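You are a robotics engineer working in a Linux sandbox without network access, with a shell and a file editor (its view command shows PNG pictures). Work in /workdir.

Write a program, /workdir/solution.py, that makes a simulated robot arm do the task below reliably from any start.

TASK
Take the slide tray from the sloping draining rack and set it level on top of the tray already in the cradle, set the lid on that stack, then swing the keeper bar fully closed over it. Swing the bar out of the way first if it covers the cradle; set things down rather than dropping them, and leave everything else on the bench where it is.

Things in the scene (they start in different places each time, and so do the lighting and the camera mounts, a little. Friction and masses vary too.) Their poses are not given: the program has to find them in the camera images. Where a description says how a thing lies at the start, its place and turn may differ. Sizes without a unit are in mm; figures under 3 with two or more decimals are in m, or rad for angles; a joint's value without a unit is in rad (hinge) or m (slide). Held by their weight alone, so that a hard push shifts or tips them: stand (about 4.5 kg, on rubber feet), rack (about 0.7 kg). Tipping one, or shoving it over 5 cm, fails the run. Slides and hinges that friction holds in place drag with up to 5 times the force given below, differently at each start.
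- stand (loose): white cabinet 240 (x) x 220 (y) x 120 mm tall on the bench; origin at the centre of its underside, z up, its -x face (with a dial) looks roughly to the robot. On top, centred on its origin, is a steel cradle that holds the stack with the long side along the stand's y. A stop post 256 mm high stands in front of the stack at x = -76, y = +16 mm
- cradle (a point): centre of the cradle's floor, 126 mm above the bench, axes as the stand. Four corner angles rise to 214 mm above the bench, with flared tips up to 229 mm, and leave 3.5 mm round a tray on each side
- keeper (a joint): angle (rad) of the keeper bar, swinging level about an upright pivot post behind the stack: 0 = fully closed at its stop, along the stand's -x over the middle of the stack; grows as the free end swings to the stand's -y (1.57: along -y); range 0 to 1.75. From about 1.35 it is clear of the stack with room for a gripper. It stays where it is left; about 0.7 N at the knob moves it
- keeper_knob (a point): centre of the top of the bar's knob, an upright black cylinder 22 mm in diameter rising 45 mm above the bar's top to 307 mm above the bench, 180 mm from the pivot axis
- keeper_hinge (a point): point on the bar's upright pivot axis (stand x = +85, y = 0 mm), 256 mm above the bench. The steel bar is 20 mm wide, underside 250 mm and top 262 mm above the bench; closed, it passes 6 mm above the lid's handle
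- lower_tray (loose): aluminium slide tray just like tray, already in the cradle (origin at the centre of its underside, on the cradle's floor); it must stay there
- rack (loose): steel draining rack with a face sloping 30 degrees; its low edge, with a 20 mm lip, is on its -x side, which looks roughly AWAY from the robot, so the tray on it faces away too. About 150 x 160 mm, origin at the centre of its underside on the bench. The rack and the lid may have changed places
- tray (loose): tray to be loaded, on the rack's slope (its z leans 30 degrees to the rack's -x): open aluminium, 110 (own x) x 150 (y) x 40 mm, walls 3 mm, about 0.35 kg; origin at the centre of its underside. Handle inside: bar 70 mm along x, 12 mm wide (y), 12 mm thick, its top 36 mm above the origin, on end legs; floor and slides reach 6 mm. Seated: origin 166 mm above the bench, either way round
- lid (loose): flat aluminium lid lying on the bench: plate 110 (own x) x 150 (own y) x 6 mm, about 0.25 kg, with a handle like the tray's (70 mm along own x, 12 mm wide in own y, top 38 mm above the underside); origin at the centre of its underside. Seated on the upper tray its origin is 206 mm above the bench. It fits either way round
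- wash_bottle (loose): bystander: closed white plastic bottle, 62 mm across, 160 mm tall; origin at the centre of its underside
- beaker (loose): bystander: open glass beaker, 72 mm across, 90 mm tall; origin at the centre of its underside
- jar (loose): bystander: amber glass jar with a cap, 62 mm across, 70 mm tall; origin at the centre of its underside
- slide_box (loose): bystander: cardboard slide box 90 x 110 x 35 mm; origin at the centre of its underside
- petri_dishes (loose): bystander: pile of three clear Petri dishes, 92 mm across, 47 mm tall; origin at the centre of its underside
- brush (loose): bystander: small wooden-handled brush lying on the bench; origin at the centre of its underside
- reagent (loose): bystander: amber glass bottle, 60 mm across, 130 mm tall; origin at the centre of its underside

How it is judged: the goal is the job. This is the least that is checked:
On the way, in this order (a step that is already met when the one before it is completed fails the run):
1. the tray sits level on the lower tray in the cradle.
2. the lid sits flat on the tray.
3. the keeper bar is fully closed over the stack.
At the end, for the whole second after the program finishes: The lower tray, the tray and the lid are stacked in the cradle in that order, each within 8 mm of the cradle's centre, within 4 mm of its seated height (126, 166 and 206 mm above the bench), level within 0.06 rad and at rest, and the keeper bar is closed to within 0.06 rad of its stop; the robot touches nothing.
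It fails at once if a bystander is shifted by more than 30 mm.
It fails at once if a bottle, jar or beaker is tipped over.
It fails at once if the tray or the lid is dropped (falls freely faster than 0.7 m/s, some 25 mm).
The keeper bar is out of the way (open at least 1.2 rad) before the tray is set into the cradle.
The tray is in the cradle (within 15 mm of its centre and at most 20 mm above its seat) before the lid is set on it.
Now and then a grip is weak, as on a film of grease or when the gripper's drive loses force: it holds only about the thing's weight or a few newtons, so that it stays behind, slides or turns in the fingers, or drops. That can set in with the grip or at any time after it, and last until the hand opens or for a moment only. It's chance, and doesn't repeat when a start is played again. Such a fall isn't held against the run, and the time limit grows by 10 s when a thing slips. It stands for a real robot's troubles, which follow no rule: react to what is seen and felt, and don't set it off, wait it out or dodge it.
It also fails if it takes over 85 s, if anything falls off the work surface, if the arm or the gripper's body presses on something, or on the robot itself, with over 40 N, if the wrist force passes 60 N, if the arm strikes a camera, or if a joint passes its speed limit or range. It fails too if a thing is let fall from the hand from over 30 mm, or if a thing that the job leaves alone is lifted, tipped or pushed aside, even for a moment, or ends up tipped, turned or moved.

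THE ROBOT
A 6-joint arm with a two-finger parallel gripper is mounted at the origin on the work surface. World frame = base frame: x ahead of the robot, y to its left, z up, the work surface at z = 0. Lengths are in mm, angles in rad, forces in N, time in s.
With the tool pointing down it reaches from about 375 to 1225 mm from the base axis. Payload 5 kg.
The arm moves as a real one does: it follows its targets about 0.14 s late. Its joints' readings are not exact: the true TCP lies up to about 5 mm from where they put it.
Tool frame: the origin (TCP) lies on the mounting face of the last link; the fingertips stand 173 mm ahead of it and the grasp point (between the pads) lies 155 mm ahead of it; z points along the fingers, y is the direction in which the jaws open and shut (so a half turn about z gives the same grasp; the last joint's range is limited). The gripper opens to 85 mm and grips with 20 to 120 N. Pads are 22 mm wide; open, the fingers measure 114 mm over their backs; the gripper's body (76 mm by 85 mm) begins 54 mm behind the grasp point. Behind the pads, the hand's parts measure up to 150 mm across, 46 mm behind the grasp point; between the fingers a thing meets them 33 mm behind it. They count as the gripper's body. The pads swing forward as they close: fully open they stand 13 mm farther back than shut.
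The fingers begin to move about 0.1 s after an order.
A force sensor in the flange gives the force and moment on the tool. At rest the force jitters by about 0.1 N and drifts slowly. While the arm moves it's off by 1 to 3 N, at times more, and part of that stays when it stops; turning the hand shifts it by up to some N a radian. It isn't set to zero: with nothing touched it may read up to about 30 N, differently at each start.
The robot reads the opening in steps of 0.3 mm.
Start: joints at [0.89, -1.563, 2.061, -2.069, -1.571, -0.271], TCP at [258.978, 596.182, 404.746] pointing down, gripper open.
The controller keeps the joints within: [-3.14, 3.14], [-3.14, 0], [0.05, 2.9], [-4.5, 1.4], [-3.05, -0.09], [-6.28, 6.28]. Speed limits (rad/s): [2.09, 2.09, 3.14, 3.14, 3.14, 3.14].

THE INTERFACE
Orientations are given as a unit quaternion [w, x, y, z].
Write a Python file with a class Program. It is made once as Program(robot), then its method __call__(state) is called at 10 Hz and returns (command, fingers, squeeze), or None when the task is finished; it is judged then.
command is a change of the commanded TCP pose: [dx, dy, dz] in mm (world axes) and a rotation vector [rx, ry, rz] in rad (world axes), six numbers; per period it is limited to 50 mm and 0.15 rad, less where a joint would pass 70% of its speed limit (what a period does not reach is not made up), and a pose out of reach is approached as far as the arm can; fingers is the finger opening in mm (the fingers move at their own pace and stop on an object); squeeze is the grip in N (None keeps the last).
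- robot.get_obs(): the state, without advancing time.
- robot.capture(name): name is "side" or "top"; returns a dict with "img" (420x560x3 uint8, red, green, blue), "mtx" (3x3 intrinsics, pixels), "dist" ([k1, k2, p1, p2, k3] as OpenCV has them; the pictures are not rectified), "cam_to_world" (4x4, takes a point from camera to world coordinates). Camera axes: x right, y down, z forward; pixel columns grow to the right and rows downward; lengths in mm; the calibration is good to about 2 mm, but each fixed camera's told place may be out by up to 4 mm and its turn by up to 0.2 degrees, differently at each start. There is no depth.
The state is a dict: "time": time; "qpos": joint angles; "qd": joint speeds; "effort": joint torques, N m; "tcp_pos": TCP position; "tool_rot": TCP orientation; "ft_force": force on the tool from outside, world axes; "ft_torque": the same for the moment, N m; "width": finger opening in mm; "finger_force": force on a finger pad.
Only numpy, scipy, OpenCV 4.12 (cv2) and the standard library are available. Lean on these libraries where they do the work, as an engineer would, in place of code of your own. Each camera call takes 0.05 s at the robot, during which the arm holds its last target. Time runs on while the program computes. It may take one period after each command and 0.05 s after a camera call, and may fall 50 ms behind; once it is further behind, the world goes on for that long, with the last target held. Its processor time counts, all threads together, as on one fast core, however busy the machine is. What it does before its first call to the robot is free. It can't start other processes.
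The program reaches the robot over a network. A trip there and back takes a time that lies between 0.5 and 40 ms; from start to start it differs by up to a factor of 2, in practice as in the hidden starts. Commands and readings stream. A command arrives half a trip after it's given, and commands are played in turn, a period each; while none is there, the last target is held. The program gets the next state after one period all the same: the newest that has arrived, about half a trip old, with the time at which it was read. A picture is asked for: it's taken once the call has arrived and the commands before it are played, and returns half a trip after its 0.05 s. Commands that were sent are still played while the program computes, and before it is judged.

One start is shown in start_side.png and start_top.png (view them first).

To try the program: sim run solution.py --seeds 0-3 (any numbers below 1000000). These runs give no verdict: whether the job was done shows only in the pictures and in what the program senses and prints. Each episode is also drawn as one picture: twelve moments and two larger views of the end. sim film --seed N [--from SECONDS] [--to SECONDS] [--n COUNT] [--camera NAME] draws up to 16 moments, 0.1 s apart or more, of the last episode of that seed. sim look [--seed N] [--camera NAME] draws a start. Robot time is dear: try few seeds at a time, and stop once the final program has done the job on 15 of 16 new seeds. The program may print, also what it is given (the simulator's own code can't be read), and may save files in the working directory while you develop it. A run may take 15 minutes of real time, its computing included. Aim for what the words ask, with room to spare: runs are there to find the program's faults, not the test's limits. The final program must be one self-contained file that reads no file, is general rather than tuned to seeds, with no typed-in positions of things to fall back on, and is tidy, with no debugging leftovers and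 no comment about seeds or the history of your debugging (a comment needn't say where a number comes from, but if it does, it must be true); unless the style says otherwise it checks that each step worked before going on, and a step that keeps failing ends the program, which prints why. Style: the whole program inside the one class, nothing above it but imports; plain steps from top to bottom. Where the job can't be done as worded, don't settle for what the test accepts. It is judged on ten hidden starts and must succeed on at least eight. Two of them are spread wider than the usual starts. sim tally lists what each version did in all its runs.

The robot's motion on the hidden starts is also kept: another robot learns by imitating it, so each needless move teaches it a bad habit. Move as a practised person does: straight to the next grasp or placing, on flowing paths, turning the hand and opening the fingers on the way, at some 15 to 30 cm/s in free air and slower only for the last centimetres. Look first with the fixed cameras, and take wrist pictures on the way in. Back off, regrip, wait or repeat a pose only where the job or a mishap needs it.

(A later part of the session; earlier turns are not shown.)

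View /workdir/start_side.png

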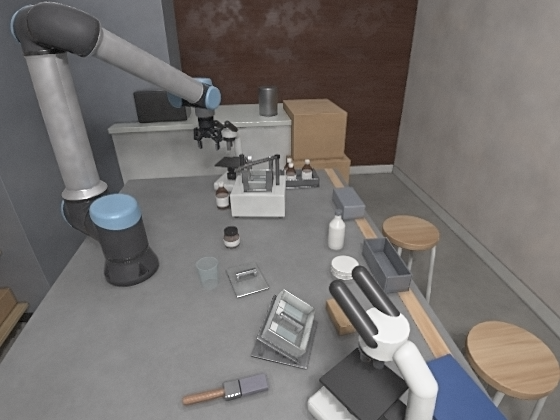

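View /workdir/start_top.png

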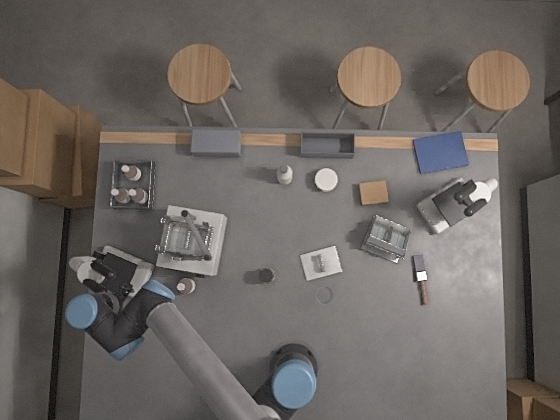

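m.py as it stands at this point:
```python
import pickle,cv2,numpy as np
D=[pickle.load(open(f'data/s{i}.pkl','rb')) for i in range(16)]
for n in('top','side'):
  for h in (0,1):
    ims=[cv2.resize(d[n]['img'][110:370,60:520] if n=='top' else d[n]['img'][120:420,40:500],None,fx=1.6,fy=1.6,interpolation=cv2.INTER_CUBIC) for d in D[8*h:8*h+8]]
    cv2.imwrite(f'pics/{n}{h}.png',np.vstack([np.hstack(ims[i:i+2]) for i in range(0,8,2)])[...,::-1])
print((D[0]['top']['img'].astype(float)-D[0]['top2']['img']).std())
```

```bash
cd /workdir; cat > vis.py <<'E'
import itertools
import cv2
import numpy as np
from scipy.spatial.transform import Rotation


class Vision:
    # Shapes are boxes (x0, x1, y0, y1, z0, z1): "edges" are matched to the pictures, "solids" hide edges.
    TRAY = {"edges": [(-55, 55, -75, 75, 0, 40), (-52, 52, -72, 72, 4, 40), (-35, 35, -6, 6, 24, 36)],
            "solids": [(-55, -52, -75, 75, 0, 40), (52, 55, -75, 75, 0, 40), (-55, 55, -75, -72, 0, 40),
                       (-55, 55, 72, 75, 0, 40), (-55, 55, -75, 75, 0, 4), (-35, 35, -6, 6, 24, 36)]}
    LID = dict.fromkeys(("edges", "solids"), [(-55, 55, -75, 75, 0, 6), (-35, 35, -6, 6, 26, 38)])
    STAND = {"edges": [(-120, 120, -110, 110, 5, 120)],
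             "solids": [(-120, 120, -110, 110, 5, 120), (-64, 64, -84, 84, 120, 215)]}
    BAR = dict.fromkeys(("edges", "solids"), [(-190, 0, -10, 10, 250, 262), (-189, -171, -9, 9, 262, 307)])

    @staticmethod
    def pose(position=(0, 0, 0), yaw=0.0, pitch=0.0):
        pose = np.eye(4)
        pose[:3, :3] = Rotation.from_euler("ZY", [yaw, pitch]).as_matrix()
        pose[:3, 3] = position
        return pose

    @staticmethod
    def nudged(pose, step):
        """The pose after a shift and a rotation vector, both in its own axes."""
        change = np.eye(4)
        change[:3, :3] = cv2.Rodrigues(np.asarray(step[3:], float))[0]
        change[:3, 3] = step[:3]
        return pose @ change

    def load(self, shots):
        self.cameras={}; self.images={}; self.lenses={}
        for name in ("top","side"):
            shot=shots[name]
            self.cameras[name]=shot["cam_to_world"].copy()
            self.setimg(name,shot)
    def setimg(self,name,shot):
            self.lenses[name]=shot["mtx"]
            maps=cv2.initUndistortRectifyMap(shot["mtx"],shot["dist"],None,shot["mtx"],shot["img"].shape[1::-1],cv2.CV_32FC1)
            self.images[name]=cv2.remap(np.log(shot["img"].astype(np.float32)+25),*maps,cv2.INTER_CUBIC,borderMode=cv2.BORDER_REPLICATE)

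    def project(self, name, points, camera=None):
        camera = self.cameras[name] if camera is None else camera
        rays = (points - camera[:3, 3]) @ (camera[:3, :3] @ self.lenses[name].T)
        return rays[..., :2] / rays[..., 2:]

    @staticmethod
    def hidden(points, eye, boxes):
        boxes = np.array(boxes, float)
        rays = (eye - points)[:, None] + 1e-9
        low = (boxes[:, 0::2] + 0.2 - points[:, None]) / rays
        high = (boxes[:, 1::2] - 0.2 - points[:, None]) / rays
        enter, leave = np.minimum(low, high).max(2), np.maximum(low, high).min(2)
        return ((enter < leave) & (leave > 0)).any(1)

    def pieces(self, shape, pose, name, length=22):
        """End points, in the thing's own frame, of the short pieces of edge that a camera sees."""
        if length not in shape:
            found = []
            for box in shape["edges"]:
                corners = np.array(list(itertools.product(box[0:2], box[2:4], box[4:6])), float)
                for a, b in itertools.combinations(corners, 2):
                    size = np.linalg.norm(b - a)
                    if np.count_nonzero(b - a) == 1 and size > 15:
                        cuts = np.linspace(a, b, round(size / length) + 1)
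                        found += zip(cuts[:-1], cuts[1:])
            shape[length] = np.array(found)
        pieces = shape[length]
        eye = (self.cameras[name][:3, 3] - pose[:3, 3]) @ pose[:3, :3]
        along = pieces[:, 1] - pieces[:, 0]
        end_on = np.abs(along @ eye) > 0.93 * np.linalg.norm(along, axis=1) * np.linalg.norm(eye)
        return pieces[~end_on & ~self.hidden(pieces.mean(1), eye, shape["solids"])]

    OFFSETS = np.arange(-5, 5.01, 0.25)

    def profiles(self, name, ends):
        """Edge strength across each projected piece, and the pieces' normals."""
        along = ends[:, 1] - ends[:, 0]
        normal = along[:, ::-1] * [1, -1] / np.linalg.norm(along, axis=1, keepdims=True)
        spots = ends[:, None, 0] + np.linspace(0.1, 0.9, 5)[:, None] * along[:, None]
        across = np.arange(-5.5, 5.51, 0.25)
        grid = spots[:, :, None] + across[:, None] * normal[:, None, None]
        colour = cv2.remap(self.images[name], grid.reshape(-1, len(across), 2).astype(np.float32), None,
                           cv2.INTER_LINEAR, borderMode=cv2.BORDER_REPLICATE)
        colour = colour.reshape(len(ends), 5, -1, 3).mean(1)
        return np.linalg.norm(colour[:, 4:] - colour[:, :-4], axis=2), normal

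    def match(self, shape, pose, names=("top","side")):
        out=[]
        for name in names:
            pieces = self.pieces(shape, pose, name)
            strength, _ = self.profiles(name, self.project(name, pieces @ pose[:3, :3].T + pose[:3, 3]))
            near = strength[:, np.abs(self.OFFSETS) <= 0.5].max(1)
            out.append(np.mean(near ** 2 / (near ** 2 + 0.07 ** 2 + strength.mean(1) ** 2)))
        return np.array(out)

    def fit(self, things, camera_slack=(0,) * 6, blurs=(2.0, 1.0, 0.6)):
        """things: (shape, pose, slack)"""
        names = list(self.images)
        slack = np.concatenate([thing[2] for thing in things] + [camera_slack] * len(names)).astype(float)
        steps = np.zeros(len(slack))
        for blur in blurs:
            slopes, strengths = [], []
            parts = (steps * slack).reshape(-1, 6)
            for (i, (shape, pose, _)), (j, name) in itertools.product(enumerate(things), enumerate(names, len(things))):
                pose, camera = self.nudged(pose, parts[i]), self.nudged(self.cameras[name], parts[j])
                pieces = self.pieces(shape, pose, name)
                world = pieces @ pose[:3, :3].T + pose[:3, 3]
                strength, normal = self.profiles(name, self.project(name, world, camera))
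                seen = (world.mean(1) - camera[:3, 3]) @ camera[:3, :3]
                pull = np.c_[normal, -(normal * seen[:, :2]).sum(1) / seen[:, 2]] * self.lenses[name][0, 0] / seen[:, 2:]
                own = pull @ camera[:3, :3].T @ pose[:3, :3]
                slope = np.zeros((len(pieces), len(parts), 6))
                slope[:, i] = np.c_[own, np.cross(pieces.mean(1), own)]
                slope[:, j] = -np.c_[pull, np.cross(seen, pull)]
                slopes.append(slope.reshape(len(pieces), -1) * slack)
                strengths.append(strength)
            slope, power = np.vstack(slopes), np.vstack(strengths) ** 2
            power /= power.max(1, keepdims=True) + 0.07 ** 2
            start = steps.copy()
            for _ in range(10):
                shift = slope @ (steps - start)
                votes = power * np.exp(-0.5 * ((self.OFFSETS - shift[:, None]) / blur) ** 2)
                total = votes.sum(1) + 1e-9
                weighted = slope.T * (total / (total + 0.6))
                steps = np.linalg.solve(weighted @ slope + np.eye(len(steps)),
                                        weighted @ (votes @ self.OFFSETS / total + slope @ start))
        parts = (steps * slack).reshape(-1, 6)
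        self.parts=parts
        for name, step in zip(names, parts[len(things):]):
            self.cameras[name] = self.nudged(self.cameras[name], step)
        return [self.nudged(thing[1], step) for thing, step in zip(things, parts)]

    def edge_maps(self, name):
        """For each of 12 directions, how clearly an edge runs that way near each pixel."""
        grey = cv2.GaussianBlur(self.images[name].mean(2), (0, 0), 0.7)
        gx, gy = (cv2.Scharr(grey, -1, *order, scale=1 / 32) for order in ((1, 0), (0, 1)))
        xx, xy, yy = (cv2.blur(product, (3, 3)) for product in (gx * gx, gx * gy, gy * gy))
        maps = []
        for angle in np.arange(12) * np.pi / 12:
            c, s = float(np.cos(angle)), float(np.sin(angle))
            across = s * s * xx - 2 * c * s * xy + c * c * yy
            maps.append(cv2.dilate(across / (across + 12 * (xx + yy - across) + 0.015 ** 2), np.ones((3, 3))))
        return np.array(maps)

    def search(self, shape, height, yaws, pitch=0.0, radial=True, keep=None, count=8):
        grid = np.mgrid[250:1050:14, -750:750:14].reshape(2, -1).T
        grid = grid[np.abs(np.hypot(*grid.T) - 720) < 360]
        if keep is not None: grid=grid[keep(grid)]
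        places = np.c_[grid, np.full(len(grid), height)]
        scores = np.zeros((len(yaws), len(places)))
        tiles = (grid // 200) @ [100, 1]
        for name in self.images:
            maps = self.maps[name]
            pixels=self.project(name,places)
            for tile in np.unique(tiles):
                inside = tiles == tile
                centre = places[inside].mean(0)
                for k, yaw in enumerate(yaws):
                    pose = self.pose(centre, yaw, pitch)
                    pieces = self.pieces(shape, pose, name, 40) @ pose[:3, :3].T
                    along = np.diff(self.project(name, pieces + centre), axis=1)[:, 0]
                    direction = np.rint(np.arctan2(along[:, 1], along[:, 0]) * 12 / np.pi).astype(int) % 12
                    spots = np.rint(self.project(name, places[inside, None] + pieces.mean(1))).astype(int)
                    scores[k, inside] += maps[direction, spots[..., 1].clip(0, 419), spots[..., 0].clip(0, 559)].mean(1)
        found = []
        for _ in range(count):
            k, i = np.unravel_index(scores.argmax(), scores.shape)
            s=scores[k,i]
            scores[max(k-1,0):k+2, np.linalg.norm(grid - grid[i], axis=1) < 25] = 0
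            pose, = self.fit([(shape, self.pose(places[i], yaws[k], pitch), (15, 15, 4, 0, 0, 0.2))])
            found.append((self.match(shape, pose), pose, s))
        return sorted(found, key=lambda f: -f[0].mean())
E
cat > t1.py <<'E'
import os; os.environ['OPENBLAS_NUM_THREADS']='1'
import pickle,time,sys
from vis import *
np.set_printoptions(precision=2,suppress=True,linewidth=200)
def yaw(p): return np.arctan2(-p[0,1],p[1,1])
def draw(v,d,shape,pose,n,r=40,S=4):
    c=np.rint(v.project(n,pose[:3,3]+pose[:3,:3]@np.array(shape['edges'][0]).reshape(3,2).mean(1))).astype(int)
    im=np.clip(np.exp(v.images[n])-25,0,255).astype(np.uint8)
    im=cv2.getRectSubPix(im,(2*r+1,2*r+1),(float(c[0]),float(c[1])))
    im=cv2.resize(im,None,fx=S,fy=S,interpolation=cv2.INTER_CUBIC)
    for e in v.project(n,v.pieces(shape,pose,n)@pose[:3,:3].T+pose[:3,3]):
        e=(e-c+r+.5)*S-.5; m=e.mean(0); e=m+(e-m)*.4
        cv2.line(im,*[tuple(np.rint(q*16).astype(int)) for q in e],(255,0,0),1,cv2.LINE_AA,4)
    return im
if __name__=='__main__':
  rows=[]
  for i in range(16):
    d=pickle.load(open(f'data/s{i}.pkl','rb')); v=Vision(); t=time.time(); v.load(d)
    v.maps={n:v.edge_maps(n) for n in v.images}
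    S=v.search(v.STAND,0,np.arange(-.7,.71,.1))
    far=lambda g:np.linalg.norm(g-S[0][1][:2,3],axis=1)>170
    T=v.search(v.TRAY,50,np.pi+np.arange(-1.4,1.1,.17),-np.pi/6,keep=far)
    L=v.search(v.LID,0,np.arange(0,np.pi,.175),keep=lambda g:far(g)&(np.linalg.norm(g-T[0][1][:2,3],axis=1)>110))
    print(i,round(time.time()-t,2))
    for F in S,T,L:
        o=[f for f in F if np.linalg.norm(f[1][:3,3]-F[0][1][:3,3])>8]
        print('   ',F[0][0],round(F[0][2],2),F[0][1][:3,3],round(yaw(F[0][1]),2),'| next',(o[0][0],round(o[0][2],2),o[0][1][:3,3]) if o else '')
    s,t,l=S[0][1],T[0][1],L[0][1]; s[2,3]=0;l[2,3]=0
    s,t,l=v.fit([(v.STAND,s,(15,15,0,0,0,.2)),(v.TRAY,t,(15,15,10,.1,.1,.2)),(v.LID,l,(15,15,0,0,0,.2))],(2,2,2,.002,.002,.002))
    print('    joint',s[:3,3],t[:3,3],Rotation.from_matrix(t[:3,:3]).as_euler('ZYX',degrees=True),l[:3,3],(v.parts[3:]*[1,1,1,1e3,1e3,1e3]).ravel())
    rows.append(np.hstack([draw(v,d,sh,p,n) for sh,p in((v.STAND,s),(v.TRAY,t),(v.LID,l)) for n in('top','side')]))
  for k in range(3): cv2.imwrite(f'pics/f{k}.png',np.vstack(rows[k*6:k*6+6])[...,::-1])
E
python3 t1.py
```

View /workdir/pics/f0.png

```text
0 1.55
    [0.87 0.8 ] 1.25 [554.56 220.02   1.29] -0.25 | next (array([0.68, 0.77], dtype=float32), np.float64(1.13), array([551.91, 210.53,   1.22]))
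    [0.81 0.78] 1.02 [ 503.84 -170.9    48.89] 2.56 | next (array([0.46, 0.67], dtype=float32), np.float64(0.97), array([ 477.46, -214.59,   55.01]))
    [0.89 0.86] 1.6 [ 590.07 -371.26   -2.09] 1.42 | next (array([0.6 , 0.62], dtype=float32), np.float64(1.07), array([ 663.44, -381.76,   -1.5 ]))
    joint [554.   219.71   0.  ] [ 504.53 -169.49   50.57] [146.16 -30.99  -2.13] [ 590.17 -371.75    0.  ] [-0.02  0.55 -0.63 -1.1   0.21 -0.19  0.61 -0.75 -0.35  0.28  0.91 -0.07]
1 1.46
    [0.86 0.79] 1.02 [498.79 369.61  -3.22] 0.08 | next (array([0.56, 0.76], dtype=float32), np.float64(1.13), array([500.18, 327.69,   7.27]))
    [0.71 0.75] 1.19 [ 607.24 -256.28   40.93] -3.12 | next (array([0.56, 0.6 ], dtype=float32), np.float64(0.88), array([740.35, 641.07,  60.47]))
    [0.87 0.72] 1.41 [555.54  47.15  -7.26] 0.26 | next (array([0.62, 0.61], dtype=float32), np.float64(1.03), array([691.24, 704.49,   0.93]))
    joint [498.91 367.45   0.  ] [ 607.28 -258.85   45.59] [-178.71  -28.84   -0.25] [556.02  44.46   0.  ] [ 0.57 -0.7  -0.47  0.87  1.01  0.13 -0.8  -1.65 -0.23  1.89 -1.23  0.3 ]
2 1.52
    [0.87 0.74] 1.54 [536.56 218.89   4.34] -0.22 | next (array([0.55, 0.64], dtype=float32), np.float64(1.17), array([530.65, 189.91,  12.01]))
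    [0.71 0.75] 1.25 [626.36 -28.29  50.74] 3.09 | next (array([0.6, 0.6], dtype=float32), np.float64(1.05), array([731.87, 666.2 ,  49.73]))
    [0.88 0.85] 1.65 [ 428.13 -297.92    2.72] 2.39 | next (array([0.69, 0.6 ], dtype=float32), np.float64(1.15), array([765.67, 693.93,  -5.87]))
    joint [536.43 221.48   0.  ] [628.43 -26.1   48.28] [176.95 -28.44  -0.2 ] [ 428.04 -296.78    0.  ] [-0.63  0.55 -0.22 -1.19 -0.9  -0.39  0.66  0.17 -0.65 -0.8   1.21 -0.06]
3 1.37
    [0.85 0.84] 1.53 [467.27 397.71  -1.43] -0.05 | next (array([0.64, 0.78], dtype=float32), np.float64(1.34), array([468.28, 417.69,  -5.14]))
    [0.71 0.84] 1.34 [ 539.39 -125.46   41.38] 2.58 | next (array([0.66, 0.79], dtype=float32), np.float64(1.04), array([ 536.98, -136.76,   49.98]))
    [0.89 0.86] 1.66 [ 433.63 -429.39    1.13] 0.15 | next (array([0.6 , 0.74], dtype=float32), np.float64(1.17), array([678.4 , 654.79,  -2.11]))
    joint [467.45 400.56   0.  ] [ 539.87 -122.75   40.02] [147.63 -29.71   0.85] [ 433.6  -427.44    0.  ] [-0.83 -0.11 -0.19  0.24 -1.35  0.2   0.08 -0.56 -1.42  0.5  -0.12 -0.05]
4 1.41
    [0.8  0.69] 1.46 [488.28 372.04   4.96] -0.23 | next (array([0.67, 0.64], dtype=float32), np.float64(1.1), array([484.8 , 355.5 ,   2.77]))
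    [0.81 0.7 ] 0.98 [ 549.68 -250.01   47.31] 2.91 | next (array([0.75, 0.69], dtype=float32), np.float64(0.88), array([ 551.49, -243.27,   42.64]))
    [0.91 0.73] 1.35 [490.32 -42.84   0.66] 1.1 | next (array([0.54, 0.68], dtype=float32), np.float64(1.03), array([727.44, 650.33,  -1.71]))
    joint [489.14 374.72   0.  ] [ 550.45 -248.18   46.22] [167.25 -30.63  -1.58] [491.52 -42.12   0.  ] [-0.43 -0.33 -0.93  0.56 -0.74 -0.65 -0.19  0.5  -0.33 -1.15  0.45  0.13]
5 1.46
    [0.87 0.85] 1.15 [555.37 371.63   1.01] -0.15 | next (array([0.67, 0.82], dtype=float32), np.float64(1.06), array([558.22, 390.46,  -4.93]))
    [0.78 0.82] 1.33 [486.79  70.44  53.28] 3.1 | next (array([0.57, 0.78], dtype=float32), np.float64(0.94), array([490.57, 122.23,  22.56]))
    [0.93 0.87] 1.46 [ 420.06 -243.67   -0.56] 3.12 | next (array([0.64, 0.55], dtype=float32), np.float64(1.16), array([346.36, 716.23,  -4.28]))
    joint [555.18 371.65   0.  ] [486.57  69.82  53.62] [177.15 -30.08   1.25] [ 420.07 -244.19    0.  ] [ 0.15  0.18 -0.5  -0.43  0.07 -0.49  0.22 -0.12  0.15 -0.33  0.62  0.41]
6 1.46
    [0.76 0.79] 0.98 [500.1  279.85  -1.15] -0.12 | next (array([0.59, 0.8 ], dtype=float32), np.float64(0.89), array([500.27, 289.74,  -5.45]))
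    [0.72 0.71] 1.09 [462.96 -23.1   50.72] -2.85 | next (array([0.5 , 0.58], dtype=float32), np.float64(0.88), array([705.27, 667.68,  46.71]))
    [0.9  0.72] 1.6 [ 624.34 -291.07    5.85] 2.29 | next (array([0.45, 0.52], dtype=float32), np.float64(0.97), array([977.29,  39.17,   1.92]))
    joint [499.76 283.88   0.  ] [463.11 -18.    47.41] [-163.21  -29.96   -0.14] [ 625.34 -286.69    0.  ] [-1.21 -0.35  0.24  0.32 -2.18  0.6  -0.19 -0.   -1.68  0.59 -0.78 -0.03]
7 1.45
    [0.84 0.82] 1.06 [488.18 308.55   1.74] -0.17 | next (array([0.64, 0.78], dtype=float32), np.float64(1.27), array([485.09, 283.6 ,   8.4 ]))
    [0.73 0.76] 1.01 [ 492.25 -423.33   52.29] 3.0 | next (array([0.53, 0.55], dtype=float32), np.float64(0.91), array([721.34, 647.71,  46.96]))
    [0.88 0.78] 1.39 [ 473.56 -161.32    3.19] 1.22 | next (array([0.62, 0.51], dtype=float32), np.float64(1.16), array([927.85, -89.01,   3.42]))
    joint [488.14 311.04   0.  ] [ 492.72 -420.48   48.9 ] [170.8  -29.42   0.88] [ 473.44 -159.59    0.  ] [-0.67  0.62 -0.51 -1.11 -1.2   0.56  0.81 -0.01 -0.78 -0.44  0.7  -0.63]
8 1.58
    [0.9  0.74] 1.57 [499.47 223.15   1.46] 0.02 | next (array([0.58, 0.71], dtype=float32), np.float64(1.04), array([499.74, 195.99,   6.97]))
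    [0.81 0.81] 1.22 [433.15 -50.17  45.97] 2.59 | next (array([0.57, 0.62], dtype=float32), np.float64(0.91), array([446.68, -29.86,  48.83]))
    [0.9  0.86] 1.77 [ 513.52 -346.04   -1.97] 2.31 | next (array([0.6 , 0.64], dtype=float32), np.float64(1.01), array([762.07, 733.91,   4.47]))
    joint [499.69 223.2    0.  ] [432.92 -48.87  47.01] [148.66 -31.15  -1.9 ] [ 513.61 -345.69    0.  ] [-0.14  0.16 -0.3  -0.26  0.   -0.46  0.21 -0.93 -0.69  0.88  0.59  0.22]
9 1.49
    [0.63 0.74] 1.41 [468.31 262.66  -1.  ] 0.02 | next (array([0.56, 0.52], dtype=float32), np.float64(1.03), array([751.95, 688.36,   0.87]))
    [0.68 0.74] 1.28 [490.86  -9.89  53.07] 2.89 | next (array([0.59, 0.55], dtype=float32), np.float64(0.9), array([696.55, 666.99,  48.13]))
    [0.7  0.86] 1.63 [ 512.85 -375.89   -0.36] 0.14 | next (array([0.68, 0.67], dtype=float32), np.float64(1.11), array([685.74, 692.88,  -6.7 ]))
    joint [471.54 262.99   0.  ] [491.49 -11.59  56.9 ] [164.75 -30.59   3.58] [ 514.75 -374.82    0.  ] [-0.16  1.33 -0.34 -2.22 -0.07 -0.34  1.25 -0.7  -0.45  0.69  1.75  0.05]
10 1.49
    [0.82 0.74] 1.26 [537.03 374.31   3.17] -0.2 | next (array([0.68, 0.73], dtype=float32), np.float64(0.93), array([534.41, 357.98,   7.54]))
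    [0.73 0.74] 1.19 [ 592.63 -231.81   52.8 ] 3.04 | next (array([0.54, 0.57], dtype=float32), np.float64(0.97), array([ 594.44, -251.46,   26.31]))
    [0.89 0.57] 1.26 [578.21 -25.16   3.36] 1.84 | next (array([0.53, 0.72], dtype=float32), np.float64(1.08), array([780.38, 650.86,   0.66]))
    joint [538.03 378.22   0.  ] [ 593.53 -229.22   48.44] [174.08 -30.09   0.47] [577.99 -22.24   0.  ] [-0.8   0.18 -0.47 -0.27 -1.46 -0.24  0.34  1.09 -0.45 -1.79  0.61  0.04]
11 1.52
    [0.83 0.77] 0.92 [428.77 383.81  -1.04] -0.23 | next (array([0.58, 0.8 ], dtype=float32), np.float64(1.39), array([433.5 , 408.08,  -2.83]))
    [0.72 0.7 ] 1.26 [ 501.33 -429.24   49.45] 2.55 | next (array([0.57, 0.6 ], dtype=float32), np.float64(0.9), array([710.12, 672.22,  46.07]))
    [0.89 0.66] 1.01 [433.44 -16.85   2.9 ] 0.1 | next (array([0.59, 0.59], dtype=float32), np.float64(1.0), array([697.55, 673.61,  -6.82]))
    joint [430.48 386.18   0.  ] [ 501.75 -429.76   47.42] [145.19 -29.64   1.49] [436.13 -15.16   0.  ] [-0.66 -1.02 -0.72  1.69 -1.1  -0.85 -0.92  0.97 -0.38 -1.36 -0.36  0.46]
12 1.46
    [0.72 0.71] 1.6 [455.94 306.35   5.84] -0.2 | next (array([0.52, 0.71], dtype=float32), np.float64(1.1), array([453.39, 297.15,   2.64]))
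    [0.68 0.8 ] 1.18 [ 601.39 -196.81   47.48] 2.84 | next (array([0.65, 0.53], dtype=float32), np.float64(0.9), array([ 582.67, -189.24,   46.67]))
    [0.81 0.66] 1.27 [578.06  37.94  -1.82] 0.07 | next (array([0.73, 0.65], dtype=float32), np.float64(1.08), array([685.13, 699.05,  -2.95]))
    joint [456.65 309.09   0.  ] [ 603.41 -195.89   43.64] [163.68 -29.93  -1.64] [577.6  39.2   0. ] [-0.5   0.9  -1.07 -1.47 -0.72 -0.62  1.1   0.75 -0.07 -0.91  2.03 -0.13]
13 1.53
    [0.8  0.79] 1.06 [569.02 300.22   2.19] -0.17 | next (array([0.57, 0.5 ], dtype=float32), np.float64(1.09), array([559.53, 226.35,   1.04]))
    [0.65 0.75] 1.33 [ 549.94 -272.5    49.12] 2.91 | next (array([0.56, 0.59], dtype=float32), np.float64(0.97), array([ 545.86, -260.18,   44.57]))
    [0.82 0.75] 1.33 [500.36 -75.98   1.36] 1.41 | next (array([0.74, 0.52], dtype=float32), np.float64(1.18), array([762.34, 694.82,   3.07]))
    joint [568.07 301.44   0.  ] [ 551.79 -271.98   48.05] [166.37 -29.61  -0.33] [500.25 -75.39   0.  ] [-0.25  1.06 -0.62 -1.92 -0.6   0.39  1.13  0.1  -0.11 -0.47  1.07 -0.32]
14 1.48
    [0.85 0.77] 1.03 [572.99 316.26  -1.82] 0.05 | next (array([0.52, 0.76], dtype=float32), np.float64(1.33), array([573.58, 337.98,  -6.82]))
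    [0.75 0.73] 1.15 [ 468.25 -340.04   42.39] 2.81 | next (array([0.67, 0.43], dtype=float32), np.float64(0.93), array([ 470.15, -325.1 ,   59.12]))
    [0.91 0.61] 1.37 [644.26  52.4   -2.92] 2.64 | next (array([0.63, 0.49], dtype=float32), np.float64(1.08), array([901.43, -61.81,   2.95]))
    joint [573.13 316.22   0.  ] [ 468.25 -339.29   43.92] [161.63 -30.1   -1.4 ] [644.35  52.85   0.  ] [-0.07 -0.33 -0.29  0.11 -0.15 -0.62 -0.3  -1.13 -0.78  1.36  0.19  0.32]
15 1.45
    [0.85 0.81] 0.97 [471.78 315.31  -2.2 ] -0.23 | next (array([0.44, 0.48], dtype=float32), np.float64(0.98), array([451.77, 334.77,  -1.37]))
    [0.8  0.71] 1.3 [ 473.95 -217.53   45.74] -3.13 | next (array([0.6 , 0.53], dtype=float32), np.float64(1.0), array([ 451.34, -215.72,   54.83]))
    [0.91 0.8 ] 1.38 [607.7   68.63  -1.86] 1.31 | next (array([0.71, 0.53], dtype=float32), np.float64(1.09), array([678.13, 700.04,  -3.69]))
    joint [471.25 315.72   0.  ] [ 473.87 -217.36   46.13] [-178.86  -30.25   -1.  ] [607.82  69.26   0.  ] [-0.14 -0.19 -0.41  0.14 -0.24  0.12 -0.1  -0.6  -0.54  0.71 -0.13 -0.2 ]
```

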